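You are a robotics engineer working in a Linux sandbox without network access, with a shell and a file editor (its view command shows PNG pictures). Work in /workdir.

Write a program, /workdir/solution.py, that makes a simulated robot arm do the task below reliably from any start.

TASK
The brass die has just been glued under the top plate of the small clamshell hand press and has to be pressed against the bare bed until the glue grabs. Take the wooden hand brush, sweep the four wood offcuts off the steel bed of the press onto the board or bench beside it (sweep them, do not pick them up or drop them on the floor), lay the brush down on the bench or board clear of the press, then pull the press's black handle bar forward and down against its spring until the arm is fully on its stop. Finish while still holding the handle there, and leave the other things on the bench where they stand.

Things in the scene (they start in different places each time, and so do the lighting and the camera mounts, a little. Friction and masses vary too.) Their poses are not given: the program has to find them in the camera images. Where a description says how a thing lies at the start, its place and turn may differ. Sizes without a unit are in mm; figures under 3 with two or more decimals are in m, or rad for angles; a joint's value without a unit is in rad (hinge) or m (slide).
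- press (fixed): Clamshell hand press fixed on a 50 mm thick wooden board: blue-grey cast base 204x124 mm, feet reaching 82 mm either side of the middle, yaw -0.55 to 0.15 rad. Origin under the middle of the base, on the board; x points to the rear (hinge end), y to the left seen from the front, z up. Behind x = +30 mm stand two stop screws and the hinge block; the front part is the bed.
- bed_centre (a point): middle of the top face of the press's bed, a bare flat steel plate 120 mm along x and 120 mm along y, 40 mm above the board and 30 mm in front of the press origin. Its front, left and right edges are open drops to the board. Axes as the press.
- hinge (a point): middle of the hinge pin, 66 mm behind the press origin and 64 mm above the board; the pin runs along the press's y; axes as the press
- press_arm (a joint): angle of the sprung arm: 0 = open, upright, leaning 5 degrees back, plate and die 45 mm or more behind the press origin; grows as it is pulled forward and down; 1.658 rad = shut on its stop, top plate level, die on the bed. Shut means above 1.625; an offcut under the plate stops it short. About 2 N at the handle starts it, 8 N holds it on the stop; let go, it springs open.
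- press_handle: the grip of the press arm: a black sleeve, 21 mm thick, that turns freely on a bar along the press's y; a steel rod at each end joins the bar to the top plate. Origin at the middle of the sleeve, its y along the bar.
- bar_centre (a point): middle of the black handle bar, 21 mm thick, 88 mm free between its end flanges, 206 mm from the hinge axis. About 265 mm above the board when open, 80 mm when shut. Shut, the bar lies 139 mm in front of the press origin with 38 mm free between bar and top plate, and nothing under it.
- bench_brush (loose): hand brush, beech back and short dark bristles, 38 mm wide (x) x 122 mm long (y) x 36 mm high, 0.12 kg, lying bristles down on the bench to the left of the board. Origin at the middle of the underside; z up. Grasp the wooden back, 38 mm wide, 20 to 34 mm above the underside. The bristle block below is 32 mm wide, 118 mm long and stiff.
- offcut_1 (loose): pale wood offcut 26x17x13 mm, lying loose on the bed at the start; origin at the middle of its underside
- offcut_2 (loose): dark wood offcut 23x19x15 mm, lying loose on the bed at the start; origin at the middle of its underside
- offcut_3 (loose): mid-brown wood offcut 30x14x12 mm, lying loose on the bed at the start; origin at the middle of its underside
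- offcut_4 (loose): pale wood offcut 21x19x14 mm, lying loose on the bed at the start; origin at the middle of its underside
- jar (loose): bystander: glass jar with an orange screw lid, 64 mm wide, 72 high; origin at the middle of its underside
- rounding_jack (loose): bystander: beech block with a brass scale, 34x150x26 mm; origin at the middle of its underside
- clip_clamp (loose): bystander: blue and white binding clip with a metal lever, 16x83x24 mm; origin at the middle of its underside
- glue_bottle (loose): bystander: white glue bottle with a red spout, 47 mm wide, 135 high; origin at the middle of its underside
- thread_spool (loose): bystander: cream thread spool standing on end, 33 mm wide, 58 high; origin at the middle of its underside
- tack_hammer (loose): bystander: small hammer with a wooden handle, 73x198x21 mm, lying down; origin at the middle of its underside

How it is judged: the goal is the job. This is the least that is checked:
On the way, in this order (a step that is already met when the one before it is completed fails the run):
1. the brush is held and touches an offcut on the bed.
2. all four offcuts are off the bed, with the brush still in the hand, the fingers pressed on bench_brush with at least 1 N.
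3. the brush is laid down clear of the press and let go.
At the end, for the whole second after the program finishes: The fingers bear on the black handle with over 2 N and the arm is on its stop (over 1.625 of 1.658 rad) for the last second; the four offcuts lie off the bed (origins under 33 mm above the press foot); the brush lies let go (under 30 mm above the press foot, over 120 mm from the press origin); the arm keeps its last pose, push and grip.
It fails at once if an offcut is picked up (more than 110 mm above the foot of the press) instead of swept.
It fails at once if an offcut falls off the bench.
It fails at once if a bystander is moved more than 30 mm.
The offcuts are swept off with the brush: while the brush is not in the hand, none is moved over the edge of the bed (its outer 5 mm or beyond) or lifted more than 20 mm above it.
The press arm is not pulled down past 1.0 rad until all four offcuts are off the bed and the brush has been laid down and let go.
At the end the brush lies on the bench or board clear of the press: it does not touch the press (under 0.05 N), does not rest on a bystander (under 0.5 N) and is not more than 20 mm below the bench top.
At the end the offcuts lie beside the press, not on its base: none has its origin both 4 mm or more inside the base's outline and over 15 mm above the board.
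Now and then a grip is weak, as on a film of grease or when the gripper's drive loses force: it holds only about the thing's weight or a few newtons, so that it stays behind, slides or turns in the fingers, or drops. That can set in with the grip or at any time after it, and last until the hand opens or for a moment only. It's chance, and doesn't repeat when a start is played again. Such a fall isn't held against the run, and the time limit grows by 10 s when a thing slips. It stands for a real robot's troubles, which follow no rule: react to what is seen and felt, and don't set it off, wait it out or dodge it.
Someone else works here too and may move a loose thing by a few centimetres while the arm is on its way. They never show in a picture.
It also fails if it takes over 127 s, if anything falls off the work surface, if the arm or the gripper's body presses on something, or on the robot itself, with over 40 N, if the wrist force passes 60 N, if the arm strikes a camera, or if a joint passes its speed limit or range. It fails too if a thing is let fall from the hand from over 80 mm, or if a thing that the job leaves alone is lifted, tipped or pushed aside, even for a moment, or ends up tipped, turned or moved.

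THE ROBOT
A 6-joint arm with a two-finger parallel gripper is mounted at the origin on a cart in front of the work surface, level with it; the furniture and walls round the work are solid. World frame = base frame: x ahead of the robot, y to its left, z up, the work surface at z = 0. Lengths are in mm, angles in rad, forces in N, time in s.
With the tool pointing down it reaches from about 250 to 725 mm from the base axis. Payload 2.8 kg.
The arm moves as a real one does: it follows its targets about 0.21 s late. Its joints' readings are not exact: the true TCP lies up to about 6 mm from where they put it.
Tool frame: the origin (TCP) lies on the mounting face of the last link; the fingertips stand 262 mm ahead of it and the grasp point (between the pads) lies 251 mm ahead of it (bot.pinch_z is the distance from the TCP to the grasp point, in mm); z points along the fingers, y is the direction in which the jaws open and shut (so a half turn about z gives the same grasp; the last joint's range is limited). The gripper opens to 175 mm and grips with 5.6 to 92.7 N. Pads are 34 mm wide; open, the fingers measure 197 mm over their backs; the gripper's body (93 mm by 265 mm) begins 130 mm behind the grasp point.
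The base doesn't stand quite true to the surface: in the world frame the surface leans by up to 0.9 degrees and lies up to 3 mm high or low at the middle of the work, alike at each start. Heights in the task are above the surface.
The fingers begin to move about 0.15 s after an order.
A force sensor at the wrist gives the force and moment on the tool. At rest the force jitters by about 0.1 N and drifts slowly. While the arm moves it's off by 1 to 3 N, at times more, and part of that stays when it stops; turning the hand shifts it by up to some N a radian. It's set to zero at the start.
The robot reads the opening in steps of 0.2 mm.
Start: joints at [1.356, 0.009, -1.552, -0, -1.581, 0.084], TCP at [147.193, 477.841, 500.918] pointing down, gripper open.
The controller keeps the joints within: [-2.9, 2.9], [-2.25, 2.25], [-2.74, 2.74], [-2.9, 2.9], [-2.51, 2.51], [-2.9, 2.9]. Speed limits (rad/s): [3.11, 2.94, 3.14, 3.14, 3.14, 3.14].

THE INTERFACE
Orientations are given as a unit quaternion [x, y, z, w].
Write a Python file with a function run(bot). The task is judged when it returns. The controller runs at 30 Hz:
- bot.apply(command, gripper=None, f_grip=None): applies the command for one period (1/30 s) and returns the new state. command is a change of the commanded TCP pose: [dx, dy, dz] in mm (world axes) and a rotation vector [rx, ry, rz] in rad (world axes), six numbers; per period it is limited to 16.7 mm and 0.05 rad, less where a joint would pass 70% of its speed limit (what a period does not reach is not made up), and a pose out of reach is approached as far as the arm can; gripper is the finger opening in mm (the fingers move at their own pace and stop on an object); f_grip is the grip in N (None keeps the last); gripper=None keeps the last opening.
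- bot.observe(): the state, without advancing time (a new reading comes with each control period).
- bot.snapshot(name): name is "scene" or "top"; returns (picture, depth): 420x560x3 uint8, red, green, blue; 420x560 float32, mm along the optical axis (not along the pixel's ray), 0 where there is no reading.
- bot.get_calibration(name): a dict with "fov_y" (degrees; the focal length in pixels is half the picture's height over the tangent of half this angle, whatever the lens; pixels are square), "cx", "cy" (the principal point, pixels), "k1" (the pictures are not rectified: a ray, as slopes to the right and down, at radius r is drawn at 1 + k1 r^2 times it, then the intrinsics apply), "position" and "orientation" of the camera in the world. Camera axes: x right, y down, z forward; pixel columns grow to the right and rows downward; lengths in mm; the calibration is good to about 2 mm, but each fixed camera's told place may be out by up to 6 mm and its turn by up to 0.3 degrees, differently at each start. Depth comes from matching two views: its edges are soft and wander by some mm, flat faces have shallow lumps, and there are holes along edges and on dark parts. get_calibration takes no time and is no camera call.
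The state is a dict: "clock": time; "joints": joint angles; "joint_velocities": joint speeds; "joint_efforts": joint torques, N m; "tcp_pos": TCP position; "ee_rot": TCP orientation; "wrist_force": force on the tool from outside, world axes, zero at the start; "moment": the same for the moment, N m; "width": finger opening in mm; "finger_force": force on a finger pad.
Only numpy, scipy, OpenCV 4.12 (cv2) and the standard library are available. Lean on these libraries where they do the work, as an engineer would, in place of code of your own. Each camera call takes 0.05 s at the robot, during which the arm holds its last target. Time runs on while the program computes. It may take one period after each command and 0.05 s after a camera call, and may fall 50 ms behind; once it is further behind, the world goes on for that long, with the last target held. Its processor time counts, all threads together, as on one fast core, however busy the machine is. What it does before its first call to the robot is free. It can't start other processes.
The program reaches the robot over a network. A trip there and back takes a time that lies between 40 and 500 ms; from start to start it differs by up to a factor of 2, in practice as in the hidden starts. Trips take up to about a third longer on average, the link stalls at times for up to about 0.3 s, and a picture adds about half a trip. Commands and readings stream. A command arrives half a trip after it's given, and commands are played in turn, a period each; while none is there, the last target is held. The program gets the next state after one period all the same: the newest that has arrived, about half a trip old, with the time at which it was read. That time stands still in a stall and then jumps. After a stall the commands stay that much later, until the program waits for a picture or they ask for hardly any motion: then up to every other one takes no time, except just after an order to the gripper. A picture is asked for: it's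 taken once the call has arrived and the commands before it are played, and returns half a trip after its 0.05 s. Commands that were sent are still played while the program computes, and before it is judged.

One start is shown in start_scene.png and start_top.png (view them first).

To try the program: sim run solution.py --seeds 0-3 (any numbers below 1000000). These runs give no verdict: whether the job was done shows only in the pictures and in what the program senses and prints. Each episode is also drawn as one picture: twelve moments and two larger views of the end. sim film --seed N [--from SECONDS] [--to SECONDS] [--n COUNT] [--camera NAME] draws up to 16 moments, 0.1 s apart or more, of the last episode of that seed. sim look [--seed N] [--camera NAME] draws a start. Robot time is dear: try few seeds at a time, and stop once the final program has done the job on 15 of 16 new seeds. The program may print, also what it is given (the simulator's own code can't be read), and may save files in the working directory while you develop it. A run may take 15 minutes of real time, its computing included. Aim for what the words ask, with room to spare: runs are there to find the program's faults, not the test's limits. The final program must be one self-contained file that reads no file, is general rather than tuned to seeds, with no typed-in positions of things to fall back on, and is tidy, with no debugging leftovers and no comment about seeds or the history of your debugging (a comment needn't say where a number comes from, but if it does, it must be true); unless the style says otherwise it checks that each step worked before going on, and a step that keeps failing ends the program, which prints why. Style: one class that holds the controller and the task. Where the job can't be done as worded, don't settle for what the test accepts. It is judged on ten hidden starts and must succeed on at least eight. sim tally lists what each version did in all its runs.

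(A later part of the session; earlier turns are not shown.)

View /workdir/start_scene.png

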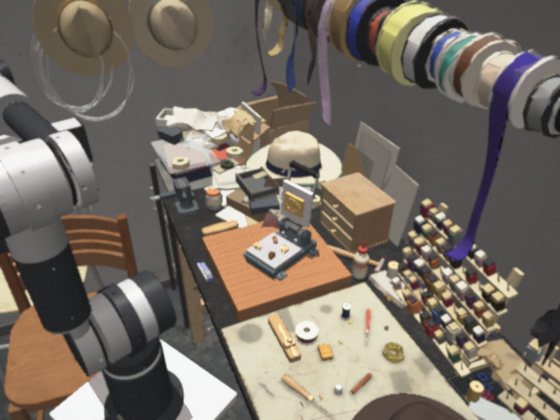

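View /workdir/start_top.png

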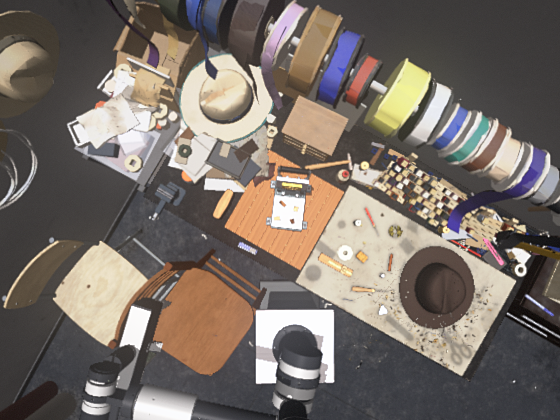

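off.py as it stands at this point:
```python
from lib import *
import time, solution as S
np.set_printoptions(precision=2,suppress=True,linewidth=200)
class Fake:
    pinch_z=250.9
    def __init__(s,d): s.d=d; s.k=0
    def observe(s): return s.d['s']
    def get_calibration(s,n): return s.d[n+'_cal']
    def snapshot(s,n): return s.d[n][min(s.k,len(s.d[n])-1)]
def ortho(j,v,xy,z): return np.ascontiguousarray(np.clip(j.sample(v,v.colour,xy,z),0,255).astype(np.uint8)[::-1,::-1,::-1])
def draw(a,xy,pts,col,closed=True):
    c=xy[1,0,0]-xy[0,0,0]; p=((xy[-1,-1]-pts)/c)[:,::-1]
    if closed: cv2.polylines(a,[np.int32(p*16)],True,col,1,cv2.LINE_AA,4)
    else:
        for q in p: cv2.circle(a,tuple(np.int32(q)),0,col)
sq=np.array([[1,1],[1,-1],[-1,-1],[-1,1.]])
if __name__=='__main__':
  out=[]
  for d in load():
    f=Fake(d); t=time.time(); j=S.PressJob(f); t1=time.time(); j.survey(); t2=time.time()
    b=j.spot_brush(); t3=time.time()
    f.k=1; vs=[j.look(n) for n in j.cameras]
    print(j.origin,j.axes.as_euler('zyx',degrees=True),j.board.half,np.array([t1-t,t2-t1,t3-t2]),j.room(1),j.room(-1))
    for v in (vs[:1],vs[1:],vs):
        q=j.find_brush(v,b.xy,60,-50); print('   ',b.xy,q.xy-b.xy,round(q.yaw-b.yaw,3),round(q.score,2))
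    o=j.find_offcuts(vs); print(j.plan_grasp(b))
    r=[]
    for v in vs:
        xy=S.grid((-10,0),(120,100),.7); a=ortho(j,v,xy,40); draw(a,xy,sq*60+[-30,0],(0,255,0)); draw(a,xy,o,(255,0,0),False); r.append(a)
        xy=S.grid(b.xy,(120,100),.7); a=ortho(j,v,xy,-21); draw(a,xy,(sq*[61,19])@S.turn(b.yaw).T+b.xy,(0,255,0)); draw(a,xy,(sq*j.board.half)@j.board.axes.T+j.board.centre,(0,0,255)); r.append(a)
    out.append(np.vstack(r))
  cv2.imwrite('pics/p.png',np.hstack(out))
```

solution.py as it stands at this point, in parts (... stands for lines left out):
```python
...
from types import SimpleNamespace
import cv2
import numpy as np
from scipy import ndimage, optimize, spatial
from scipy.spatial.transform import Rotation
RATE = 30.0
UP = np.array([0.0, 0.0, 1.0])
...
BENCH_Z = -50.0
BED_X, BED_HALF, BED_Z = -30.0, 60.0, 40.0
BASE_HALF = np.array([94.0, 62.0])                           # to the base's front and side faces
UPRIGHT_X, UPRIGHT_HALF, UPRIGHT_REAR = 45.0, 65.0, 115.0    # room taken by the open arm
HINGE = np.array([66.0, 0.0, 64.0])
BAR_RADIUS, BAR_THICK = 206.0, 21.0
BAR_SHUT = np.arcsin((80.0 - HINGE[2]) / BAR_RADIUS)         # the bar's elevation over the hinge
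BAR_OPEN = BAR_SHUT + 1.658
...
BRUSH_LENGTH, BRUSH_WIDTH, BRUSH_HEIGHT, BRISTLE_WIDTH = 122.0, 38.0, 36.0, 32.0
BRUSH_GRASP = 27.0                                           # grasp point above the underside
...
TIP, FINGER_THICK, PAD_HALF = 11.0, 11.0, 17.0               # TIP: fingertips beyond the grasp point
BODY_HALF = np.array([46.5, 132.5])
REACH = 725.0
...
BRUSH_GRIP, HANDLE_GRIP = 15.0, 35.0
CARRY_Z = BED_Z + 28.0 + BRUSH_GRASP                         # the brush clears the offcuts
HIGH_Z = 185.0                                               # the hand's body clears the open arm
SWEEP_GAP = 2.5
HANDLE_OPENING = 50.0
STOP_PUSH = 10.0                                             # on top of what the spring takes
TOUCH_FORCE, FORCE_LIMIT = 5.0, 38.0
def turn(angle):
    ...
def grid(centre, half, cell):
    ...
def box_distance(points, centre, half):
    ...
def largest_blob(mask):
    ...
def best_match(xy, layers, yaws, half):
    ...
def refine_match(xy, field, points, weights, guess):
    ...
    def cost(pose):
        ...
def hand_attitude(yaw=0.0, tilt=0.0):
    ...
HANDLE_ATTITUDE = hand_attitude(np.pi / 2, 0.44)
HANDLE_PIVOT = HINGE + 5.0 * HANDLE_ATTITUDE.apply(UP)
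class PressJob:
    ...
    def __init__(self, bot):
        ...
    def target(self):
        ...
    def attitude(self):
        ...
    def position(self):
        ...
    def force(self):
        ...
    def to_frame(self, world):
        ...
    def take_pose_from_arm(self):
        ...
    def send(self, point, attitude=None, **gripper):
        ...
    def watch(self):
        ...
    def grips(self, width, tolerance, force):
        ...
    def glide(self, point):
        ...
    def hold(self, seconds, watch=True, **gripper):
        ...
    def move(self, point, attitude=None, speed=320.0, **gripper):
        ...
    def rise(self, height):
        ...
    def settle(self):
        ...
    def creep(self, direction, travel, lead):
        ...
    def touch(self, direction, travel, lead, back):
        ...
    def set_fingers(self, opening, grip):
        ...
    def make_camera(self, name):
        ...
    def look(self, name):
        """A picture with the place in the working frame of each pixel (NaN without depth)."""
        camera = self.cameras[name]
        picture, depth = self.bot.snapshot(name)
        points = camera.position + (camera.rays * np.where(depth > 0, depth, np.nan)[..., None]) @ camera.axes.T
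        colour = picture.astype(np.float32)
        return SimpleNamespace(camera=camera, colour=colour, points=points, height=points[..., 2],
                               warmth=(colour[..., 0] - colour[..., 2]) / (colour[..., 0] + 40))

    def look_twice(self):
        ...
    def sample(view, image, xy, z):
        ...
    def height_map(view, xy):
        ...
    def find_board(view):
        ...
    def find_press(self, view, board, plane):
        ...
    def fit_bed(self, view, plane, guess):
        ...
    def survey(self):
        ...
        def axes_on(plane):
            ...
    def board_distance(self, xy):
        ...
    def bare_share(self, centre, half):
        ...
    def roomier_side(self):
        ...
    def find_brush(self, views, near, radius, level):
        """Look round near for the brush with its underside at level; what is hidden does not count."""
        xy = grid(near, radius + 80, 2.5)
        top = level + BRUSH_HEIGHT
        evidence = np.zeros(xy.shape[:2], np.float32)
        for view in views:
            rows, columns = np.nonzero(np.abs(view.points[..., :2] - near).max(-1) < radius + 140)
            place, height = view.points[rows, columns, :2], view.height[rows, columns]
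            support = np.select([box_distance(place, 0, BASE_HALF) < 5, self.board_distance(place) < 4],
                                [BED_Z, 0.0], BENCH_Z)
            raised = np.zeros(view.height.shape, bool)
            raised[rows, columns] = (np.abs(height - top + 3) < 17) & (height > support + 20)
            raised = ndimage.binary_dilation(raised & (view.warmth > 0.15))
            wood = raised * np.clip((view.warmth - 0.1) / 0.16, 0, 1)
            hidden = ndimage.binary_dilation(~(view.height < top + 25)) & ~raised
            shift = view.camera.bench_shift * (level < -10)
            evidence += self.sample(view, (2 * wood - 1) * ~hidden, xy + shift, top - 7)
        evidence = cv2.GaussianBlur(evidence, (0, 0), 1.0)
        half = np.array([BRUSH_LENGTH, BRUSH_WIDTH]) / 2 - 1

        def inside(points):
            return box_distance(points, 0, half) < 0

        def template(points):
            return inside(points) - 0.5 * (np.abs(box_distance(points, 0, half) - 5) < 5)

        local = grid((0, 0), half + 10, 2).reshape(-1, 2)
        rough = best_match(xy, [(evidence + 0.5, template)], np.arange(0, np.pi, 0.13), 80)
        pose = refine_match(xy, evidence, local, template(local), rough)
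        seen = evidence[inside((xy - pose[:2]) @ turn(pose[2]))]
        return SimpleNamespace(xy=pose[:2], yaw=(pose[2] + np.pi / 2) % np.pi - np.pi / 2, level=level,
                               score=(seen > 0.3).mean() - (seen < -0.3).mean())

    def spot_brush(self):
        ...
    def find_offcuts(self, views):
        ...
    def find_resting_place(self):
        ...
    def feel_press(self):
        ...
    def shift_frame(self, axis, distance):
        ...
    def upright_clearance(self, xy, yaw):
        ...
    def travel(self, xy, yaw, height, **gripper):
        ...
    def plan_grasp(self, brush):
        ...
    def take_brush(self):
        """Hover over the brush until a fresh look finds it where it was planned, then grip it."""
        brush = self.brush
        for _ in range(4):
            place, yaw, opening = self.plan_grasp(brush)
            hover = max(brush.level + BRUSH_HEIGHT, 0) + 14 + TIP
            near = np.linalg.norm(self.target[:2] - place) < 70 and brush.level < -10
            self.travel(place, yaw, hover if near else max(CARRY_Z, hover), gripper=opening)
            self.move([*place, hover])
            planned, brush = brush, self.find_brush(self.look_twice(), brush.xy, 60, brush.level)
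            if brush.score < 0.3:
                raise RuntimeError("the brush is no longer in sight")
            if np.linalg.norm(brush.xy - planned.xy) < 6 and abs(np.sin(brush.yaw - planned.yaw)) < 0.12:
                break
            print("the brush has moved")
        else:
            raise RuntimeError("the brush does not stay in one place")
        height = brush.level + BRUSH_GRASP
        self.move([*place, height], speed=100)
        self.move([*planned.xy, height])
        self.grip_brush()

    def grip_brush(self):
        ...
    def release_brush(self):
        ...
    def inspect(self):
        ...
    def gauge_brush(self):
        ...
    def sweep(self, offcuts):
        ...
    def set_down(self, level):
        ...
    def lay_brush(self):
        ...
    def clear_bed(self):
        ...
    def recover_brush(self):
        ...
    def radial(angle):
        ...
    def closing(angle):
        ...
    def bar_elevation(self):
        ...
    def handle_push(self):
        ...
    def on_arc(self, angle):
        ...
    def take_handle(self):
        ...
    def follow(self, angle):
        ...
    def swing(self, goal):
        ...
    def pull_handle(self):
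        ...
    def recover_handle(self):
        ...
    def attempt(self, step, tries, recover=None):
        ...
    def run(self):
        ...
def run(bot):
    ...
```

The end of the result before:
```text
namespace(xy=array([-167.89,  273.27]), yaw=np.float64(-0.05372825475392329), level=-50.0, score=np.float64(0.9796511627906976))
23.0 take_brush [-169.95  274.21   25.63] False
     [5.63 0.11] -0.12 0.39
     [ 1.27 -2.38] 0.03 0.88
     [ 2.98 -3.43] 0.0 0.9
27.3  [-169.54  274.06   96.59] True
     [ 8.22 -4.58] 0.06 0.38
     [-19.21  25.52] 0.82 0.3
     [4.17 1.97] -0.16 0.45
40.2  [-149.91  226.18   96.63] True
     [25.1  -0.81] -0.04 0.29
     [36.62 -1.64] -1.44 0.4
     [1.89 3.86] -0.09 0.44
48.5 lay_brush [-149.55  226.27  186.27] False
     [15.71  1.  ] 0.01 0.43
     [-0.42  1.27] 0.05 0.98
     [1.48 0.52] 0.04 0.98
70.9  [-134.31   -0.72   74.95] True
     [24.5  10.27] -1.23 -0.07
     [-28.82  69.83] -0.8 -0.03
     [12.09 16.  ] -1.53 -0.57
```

```bash
cd /workdir; cat > off3.py <<'E'
from off import *
import sys
d=pickle.load(open(sys.argv[1],'rb')); P=d['pics']
class F(Fake):
    def snapshot(s,n): s.k+=1; assert P[s.k-1][0]==n; return P[s.k-1][3]
ev=[]; _r=S.refine_match
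def rm(xy,field,*a): ev.append((xy,field)); return _r(xy,field,*a)
S.refine_match=rm
f=F(d); j=S.PressJob(f); j.survey(); j.spot_brush(); j.origin=d['origin']
T=np.array([l[2]['clock'] for l in d['log']]); out=[]
for k in range(0,len(P)-3):
    if P[k][0]=='top' and P[k+1][0]=='scene':
        f.k=k; vs=[j.look('top'),j.look('scene')]; j.state=d['log'][min(np.searchsorted(T,P[k+1][1]),len(T)-1)][2]; p=j.position if k else np.r_[j.brush.xy,0]
        held=j.state['finger_force']>1; lev=p[2]-31 if held else -50; row=[]
        for v in (vs[:1],vs[1:],vs):
            q=j.find_brush(v,p[:2],20,lev); xy,e=ev[-1]; print(round(P[k][1],1),held,q.xy-p[:2],round(q.yaw,2),round(q.score,2))
            g=S.grid(p[:2],100,200/239)[:239,:239]
            a=cv2.cvtColor(cv2.resize(np.uint8(np.clip(128+e[::-1,::-1]*60,0,255)),(239,239)),cv2.COLOR_GRAY2BGR); draw(a,g,(sq*[61,19])@S.turn(q.yaw).T+q.xy,(0,255,0))
            if len(v)==1:
                row.append(ortho(j,v[0],g,lev+29)); h=j.sample(v[0],v[0].height,g,lev+29)[::-1,::-1]
                b=cv2.applyColorMap(np.uint8(np.clip(np.nan_to_num(h-lev-36)*2+128,0,255)),cv2.COLORMAP_TURBO); b[np.isnan(h)]=0; row.append(b)
            row.append(a)
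        out.append(np.hstack(row))
cv2.imwrite('pics/e.png',np.vstack(out))
E
python3 off3.py data/run_36302.pkl
```

View /workdir/pics/e.png

```text
0.4 False [-0.5   0.06] -0.05 0.97
0.4 False [-0.34  0.06] -0.05 0.94
0.4 False [-0.39  0.08] -0.05 0.97
23.0 False [5.63 0.11] -0.12 0.39
23.0 False [ 1.27 -2.38] 0.03 0.88
23.0 False [ 2.98 -3.43] 0.0 0.9
27.3 True [ 8.22 -4.58] 0.06 0.38
27.3 True [-19.21  25.52] 0.82 0.3
27.3 True [4.17 1.97] -0.16 0.45
40.2 True [25.1  -0.81] -0.04 0.29
40.2 True [36.62 -1.64] -1.44 0.4
40.2 True [1.89 3.86] -0.09 0.44
48.5 False [15.71  1.  ] 0.01 0.43
48.5 False [-0.42  1.27] 0.05 0.98
48.5 False [1.48 0.52] 0.04 0.98
```

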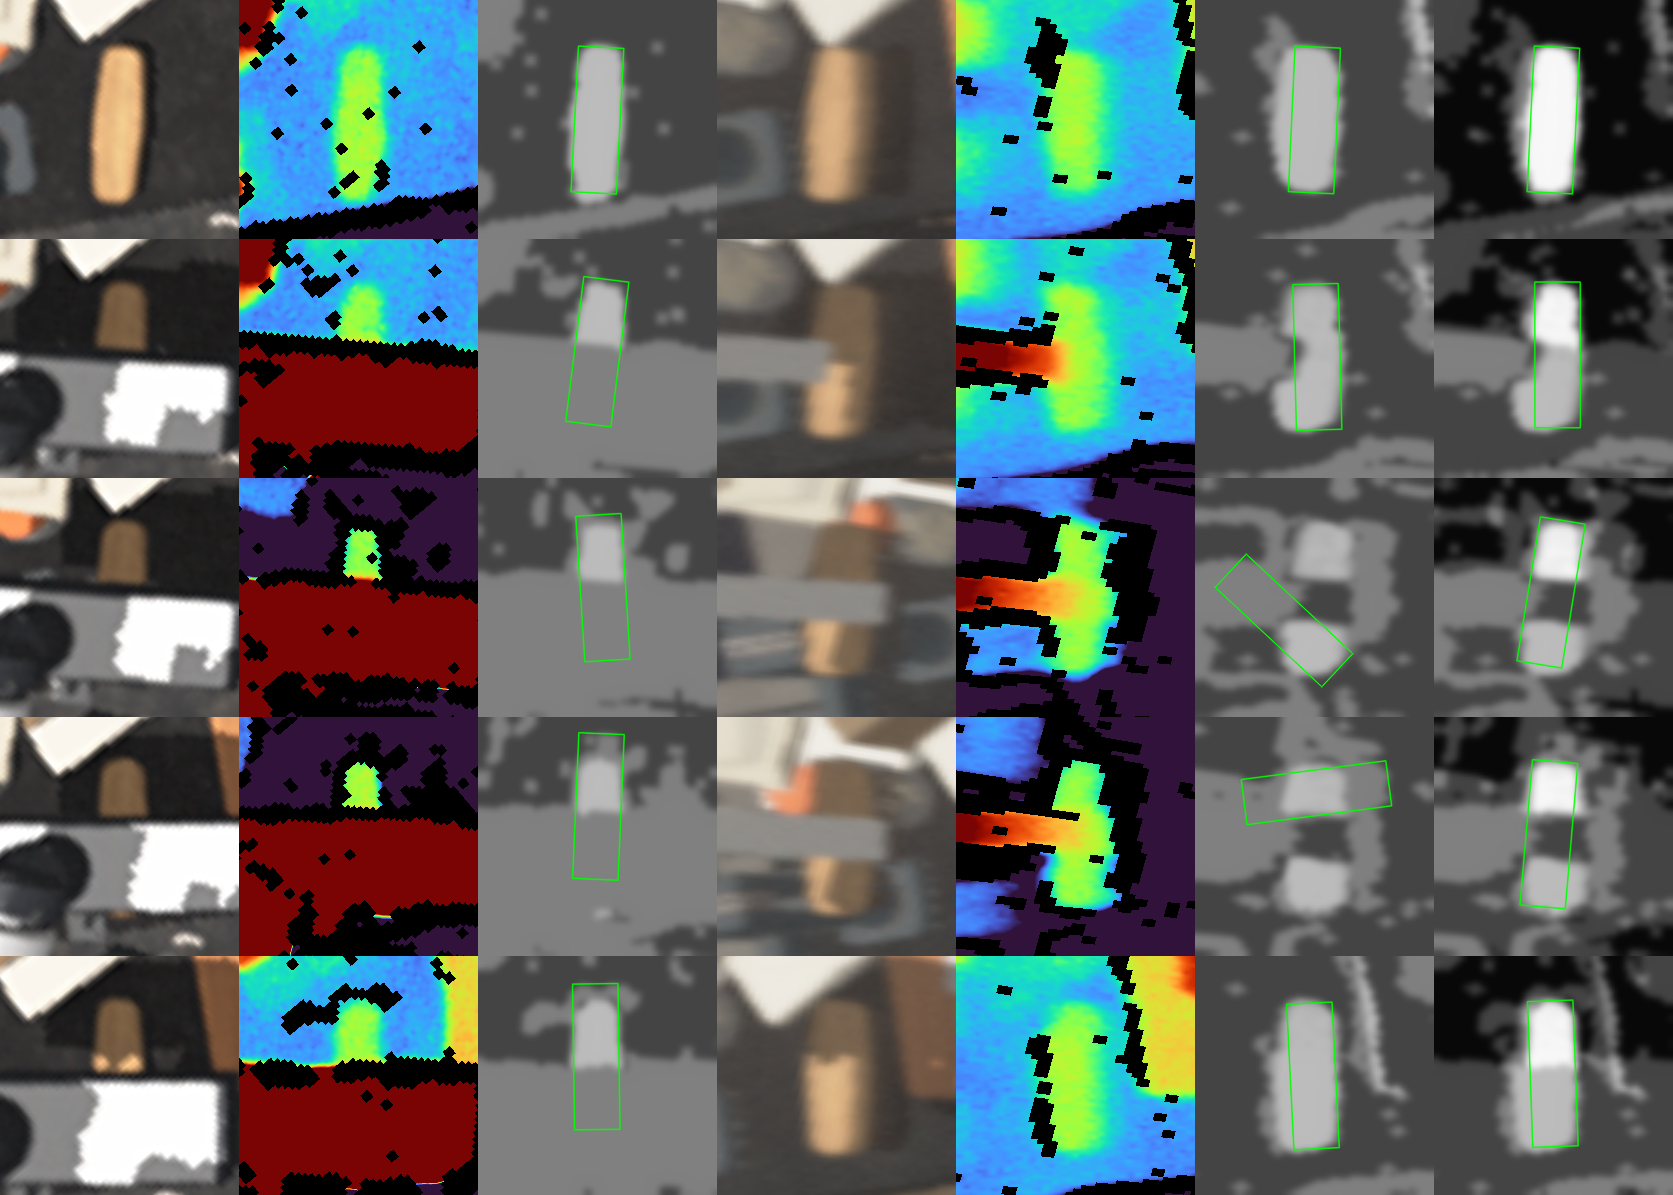

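```bash
cd /workdir; cat > ed.py <<'E'
s=open('solution.py').read()
def r(a,b):
    global s
    assert s.count(a)==1,a
    s=s.replace(a,b)
def between(a,b,new):
    global s
    i=s.index(a); j=s.index(b,i) if b else len(s)
    s=s[:i]+new+s[j:]
def save(): open('solution.py','w').write(s)
E
python3 - <<'E'
from ed import *
r('''of each pixel (NaN without depth)."""''','''of each pixel; depth holes take the nearest reading."""''')
r("""        points = camera.position + (camera.rays * np.where(depth > 0, depth, np.nan)[..., None]) @ camera.axes.T
""","""        nearest = ndimage.distance_transform_edt(depth <= 0, return_distances=False, return_indices=True)
        points = camera.position + (camera.rays * depth[tuple(nearest)][..., None]) @ camera.axes.T
""")
between("            rows, columns = np.nonzero","            shift = view","""            close = np.abs(view.points[..., :2] - near).max(-1) < radius + 140
            place, height = view.points[close][:, :2], view.height[close]
            support = np.select([box_distance(place, 0, BASE_HALF) < 5, self.board_distance(place) < 4],
                                [BED_Z, 0.0], BENCH_Z)
            raised = close.copy()
            raised[close] = (np.abs(height - top + 3) < 17) & (height > support + 20)
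            warm = view.warmth > 0.17
            wood = ndimage.binary_dilation(raised & warm) * np.clip((view.warmth - 0.12) / 0.18, 0, 1)
            hidden = view.height > np.where(warm, top + 14, top - 8)
""")
between("        half = np.array([BRUSH_LENGTH","        return SimpleNamespace(xy=pose","""        half = np.array([BRUSH_LENGTH, BRUSH_WIDTH]) / 2

        def template(points):
            return np.interp(box_distance(points, 0, half), [-12, 0, 10, 20], [1, 0.1, -0.5, 0])

        local = grid((0, 0), half + 20, 2.5).reshape(-1, 2)
        rough = best_match(xy, [(evidence + 0.5, template)], np.arange(0, np.pi, 0.13), 85)
        pose = refine_match(xy, evidence, local, template(local), rough)
        seen = evidence[box_distance((xy - pose[:2]) @ turn(pose[2]), 0, half) < -2]
""")
save()
E
python3 off3.py data/run_36302.pkl; python3 off.py
```

View /workdir/pics/e.png

```text
0.4 False [0.16 0.  ] -0.05 0.99
0.4 False [ 0.   -0.01] -0.0 0.99
0.4 False [-0.05 -0.14] -0.05 1.0
23.0 False [ 8.46 -0.41] -0.1 0.36
23.0 False [-6.17 -4.53] -0.09 0.86
23.0 False [-2.24 -3.64] -0.03 0.89
27.3 True [8.84 0.16] -0.12 0.34
27.3 True [-2.51 -2.1 ] -0.15 0.64
27.3 True [ 0.65 -1.05] -0.11 0.67
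40.2 True [ 4.06 -6.61] 0.13 0.32
40.2 True [-2.5  2.5] 0.0 0.64
40.2 True [-0. -0.] -0.0 0.67
48.5 False [8.86 4.94] -0.15 0.4
48.5 False [-7.18 -0.61] -0.04 0.99
48.5 False [-2.5  0. ] 0.0 1.0
Traceback (most recent call last):
  File "/workdir/off.py", line 23, in <module>
    print(j.origin,j.axes.as_euler('zyx',degrees=True),j.board.half,np.array([t1-t,t2-t1,t3-t2]),j.room(1),j.room(-1))
                                                                                                 ^^^^^^
AttributeError: 'PressJob' object has no attribute 'room'
```

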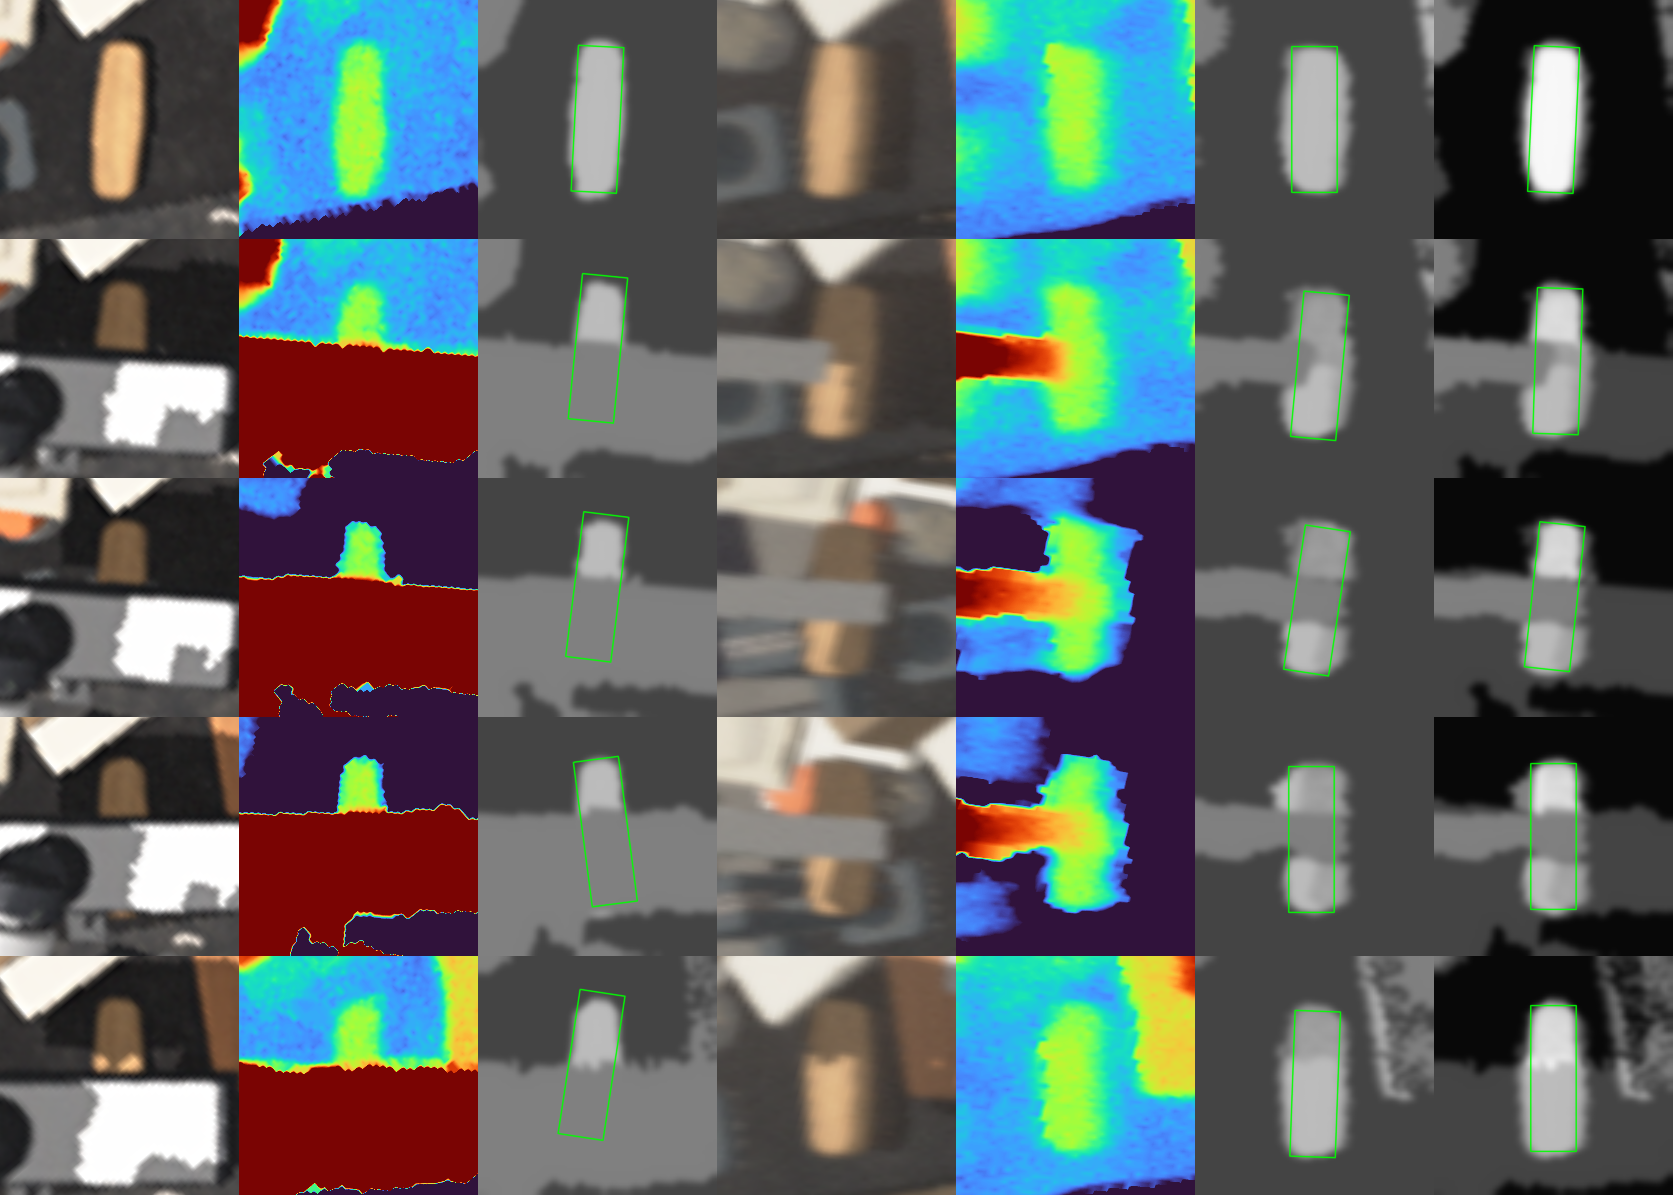

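```bash
cd /workdir; python3 - <<'E'
from ed import *
r("(view.warmth - 0.12) / 0.18","(view.warmth - 0.12) / 0.13")
r("half + 20, 2.5).reshape","half + 20, 1.9).reshape")
r("planned.xy) < 6 and","planned.xy) < 7 and")
r('print("the brush has moved")','print("the brush has moved", brush.xy - planned.xy, brush.yaw - planned.yaw, brush.score)')
save()
E
sed -i 's/,j.room(1),j.room(-1))/,j.roomier_side())/; s/b=j.spot_brush()/j.spot_brush(); b=j.brush/' off.py; python3 off.py | cut -c1-110;  python3 off3.py data/run_36302.pkl | sed -n '3~3p'; cat solution.py harness.txt > dev.py; sim run dev.py --seeds 4,14,20,25
```

```text
[532.43  63.96  51.52] [-39.66  -0.95   0.14] [184.68 181.57] [0.04 0.37 0.16] -1
    [-173.33  273.55] [0.21 0.05] 0.001 0.97
    [-173.33  273.55] [ 0.29 -0.24] 0.052 1.0
    [-173.33  273.55] [ 0.25 -0.1 ] 0.021 1.0
(array([-173.33,  273.55]), np.float64(-0.0640853285465246), np.float64(70.0))
[586.04  10.59  48.51] [-1.91 -0.9   0.2 ] [180.35 182.53] [0.04 0.38 0.17] -1
    [-18.81 300.25] [-0.18 -1.19] -0.015 0.98
    [-18.81 300.25] [-0.3   0.66] 0.032 1.0
    [-18.81 300.25] [-0.39 -0.45] 0.003 1.0
(array([-17.66, 301.21]), np.float64(-0.8785663448389363), np.float64(67.0))
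[619.48  34.31  53.35] [-36.69  -0.51   0.01] [186.01 186.21] [0.04 0.49 0.21] -1
    [-270.99  214.44] [-0.86 -0.2 ] -0.031 0.99
    [-270.99  214.44] [0.09 1.18] -0.038 1.0
    [-270.99  214.44] [-0.38  0.28] -0.034 1.0
(array([-270.99,  214.44]), np.float64(1.7869784270247386), np.float64(70.0))
[536.11   2.18  49.71] [-16.67  -0.75  -0.58] [179.1  185.03] [0.03 0.35 0.19] 1
    [-16.65 324.53] [ 0.36 -0.02] 0.001 0.99
    [-16.65 324.53] [-0.67  0.5 ] 0.014 1.0
    [-16.65 324.53] [-0.19  0.33] 0.006 1.0
(array([-16.65, 324.53]), np.float64(-0.674471581102825), np.float64(70.0))
[602.42  97.41  47.85] [-36.72  -0.46  -0.23] [182.4  175.86] [0.04 0.41 0.22] -1
    [-210.12  230.01] [0.05 0.1 ] 0.0 1.0
    [-210.12  230.01] [ 0.67 -0.13] 0.041 1.0
    [-210.12  230.01] [0.24 0.2 ] 0.009 1.0
(array([-210.12,  230.01]), np.float64(0.16080767877477142), np.float64(70.0))
[507.95  78.05  49.35] [-28.7   -0.49  -0.08] [179.24 182.77] [0.04 0.49 0.23] -1
    [-69.59 252.42] [0.22 0.27] -0.008 0.99
    [-69.59 252.42] [-1.19  1.09] -0.005 1.0
    [-69.59 252.42] [-0.57  0.6 ] -0.005 1.0
(array([-69.59, 252.42]), np.float64(-0.27038131411239075), np.float64(70.0))
0.4 False [-0.03  0.04] -0.03 1.0
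23.0 False [-0.22 -4.5 ] 0.01 0.94
27.3 True [ 1.2  -2.45] -0.08 0.7
40.2 True [ 0.5 -2.1] -0.0 0.7
48.5 False [-1.    0.92] -0.01 0.99
seed 4: ran (127.38 s, 2.42 s of it while the program computed)
  peaks (forces smoothed over 0.04 s; joint_speed as a share of its limit): {'wrist_N': 21.29, 'joint_speed': 0.3}
  printed:
      8.9 touch moves the press by -0.5 mm along z
     12.7 touch moves the press by +1.2 mm along y
     18.1 touch moves the press by +4.7 mm along x
     25.8 brush in hand: score 0.69, shift +1.3 mm
     31.6 the bristles end 30.4 mm below the grasp point
     37.3 clear_bed: the brush caught on the bed
     44.1 found namespace(xy=array([-205.77,  232.49]), yaw=np.float64(0.0014615997352525056), level=-50.0, score=np.float64(0.9871794871794872))
     50.5 brush in hand: score 0.71, shift -2.9 mm
     56.5 the bristles end 30.3 mm below the grasp point
     62.1 clear_bed: the brush caught on the bed
     69.0 found namespace(xy=array([-210.29,  232.1 ]), yaw=np.float64(-0.03147859174009504), level=-50.0, score=np.float64(0.9891135303265941))
     75.4 brush in hand: score 0.70, shift -1.6 mm
     81.3 the bristles end 30.5 mm below the grasp point
     87.4 clear_bed: the brush caught on the bed
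     94.2 found namespace(xy=array([-209.53,  231.38]), yaw=np.float64(0.02173263348012311), level=-50.0, score=np.float64(0.9843260188087775))
    100.4 brush in hand: score 0.70, shift -2.6 mm
    106.4 the bristles end 30.4 mm below the grasp point
    112.5 clear_bed: the brush caught on the bed
    119.2 found namespace(xy=array([-208.99,  231.15]), yaw=np.float64(1.2418004839753749e-05), level=-50.0, score=np.float64(0.9939209726443768))
    123.4 clear_bed: the grip on the brush gave way
    123.4 stopped: clear_bed failed 5 times, last because the grip on the brush gave way
    ['survey 0', 'feel_press 1', 'take_brush 18', 'gauge_brush 26', 'sweep 32', 'recover_brush 37', 'take_brush 44', 'gauge_brush 51', 'sweep 57', 'recover_brush 62', 'take_brush 69', 'gauge_brush 75', 'sweep 81', 'recover_brush 87', 'take_brush 94', 'gauge_brush 100', 'sweep 106', 'recover_brush 113', 'take_brush 119']
    124.9 END [0.11 0.22 1.46] 37.907999999999994 4.922087118029594
    data/run_35194.pkl
seed 14: ran (89.42 s, 0.8 s of it while the program computed)
  peaks (forces smoothed over 0.04 s; joint_speed as a share of its limit): {'wrist_N': 25.34, 'joint_speed': 0.48}
  printed:
      9.5 touch moves the press by -3.2 mm along z
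     14.9 touch moves the press by -9.0 mm along y
     19.9 touch moves the press by -0.7 mm along x
     28.8 brush in hand: score 0.64, shift -15.7 mm
     36.9 the bristles end 30.1 mm below the grasp point
     47.8 brush in hand: score 0.65, shift -9.0 mm
     56.4 laid at -1.3, seen 1.00 [-9.39  0.52]
     78.8 pull_handle: the push on the stop does not hold
     81.2 pull_handle: the grip on the handle gave way
     82.5 pull_handle: the grip on the handle gave way
     83.9 pull_handle: the grip on the handle gave way
     85.3 pull_handle: the grip on the handle gave way
     85.3 stopped: pull_handle failed 5 times, last because the grip on the handle gave way
    ['survey 0', 'feel_press 1', 'take_brush 20', 'gauge_brush 29', 'sweep 37', 'lay_brush 48', 'take_handle 56', 'pull_handle 61', 'recover_handle 79', 'pull_handle 81', 'recover_handle 81', 'pull_handle 82', 'recover_handle 82', 'pull_handle 84', 'recover_handle 84', 'pull_handle 85']
     86.8 END [8.43 2.35 3.45] 20.592 34.979242980480194
    data/run_35740.pkl
seed 20: ran (80.48 s, 0.87 s of it while the program computed)
  peaks (forces smoothed over 0.04 s; joint_speed as a share of its limit): {'wrist_N': 30.68, 'joint_speed': 0.37}; upsets: ['bench_brush was moved 26 mm at 13.8 s']
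  printed:
     11.0 touch moves the press by -3.3 mm along z
     15.5 touch moves the press by +2.7 mm along y
     20.4 touch moves the press by -3.3 mm along x
     24.5 the brush has moved [-24.16   3.18] 0.03751449460387413 0.9564541213063764
     31.9 brush in hand: score 0.70, shift +3.4 mm
     38.9 the bristles end 26.9 mm below the grasp point
     49.5 brush in hand: score 0.67, shift +2.1 mm
     58.6 laid at -0.1, seen 1.00 [ 2.4  -2.76]
     76.0 the arm is on its stop, held with 16 N 7.83149710427237 3.3224324680684285 [ 2.9   0.93 -2.14] [-6.22 -0.11 16.46]
    ['survey 0', 'feel_press 2', 'take_brush 20', 'gauge_brush 32', 'sweep 39', 'lay_brush 50', 'take_handle 59', 'pull_handle 63']
     77.5 END [-6.22 -0.11 16.46] 20.592 34.99808371067047
    data/run_37369.pkl
seed 25: ran (92.02 s, 1.49 s of it while the program computed)
  peaks (forces smoothed over 0.04 s; joint_speed as a share of its limit): {'wrist_N': 26.42, 'joint_speed': 0.49}
  printed:
      9.8 touch moves the press by +0.3 mm along z
     14.3 touch moves the press by +2.8 mm along y
     19.4 touch moves the press by +0.6 mm along x
     23.7 the brush has moved [  2.82 -10.19] -0.067148522218206 0.9314641744548287
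     27.4 clear_bed: the grip on the brush gave way
     31.7 found namespace(xy=array([-78.39, 256.78]), yaw=np.float64(-1.4685050852604902), level=-50.0, score=np.float64(0.9766355140186916))
     42.1 brush in hand: score 0.72, shift -6.1 mm
     50.0 the bristles end 29.1 mm below the grasp point
     60.7 brush in hand: score 0.71, shift +5.3 mm
     70.0 laid at -0.4, seen 1.00 [ 4.86 -3.41]
     87.7 the arm is on its stop, held with 20 N 7.781598308612703 1.2763728321617365 [ 2.72  0.04 -1.66] [-8.63 -2.26 20.86]
    ['survey 0', 'feel_press 2', 'take_brush 19', 'recover_brush 27', 'take_brush 32', 'gauge_brush 42', 'sweep 50', 'lay_brush 61', 'take_handle 70', 'pull_handle 75']
     89.2 END [-8.63 -2.26 20.86] 20.592 35.000410079956055
    data/run_37104.pkl
seed 4 drawn, picture: /workdir/pics/film_12_4.png
seed 14 drawn, picture: /workdir/pics/film_12_14.png
seed 20 drawn, picture: /workdir/pics/film_12_20.png
seed 25 drawn, picture: /workdir/pics/film_12_25.png
4 run
```

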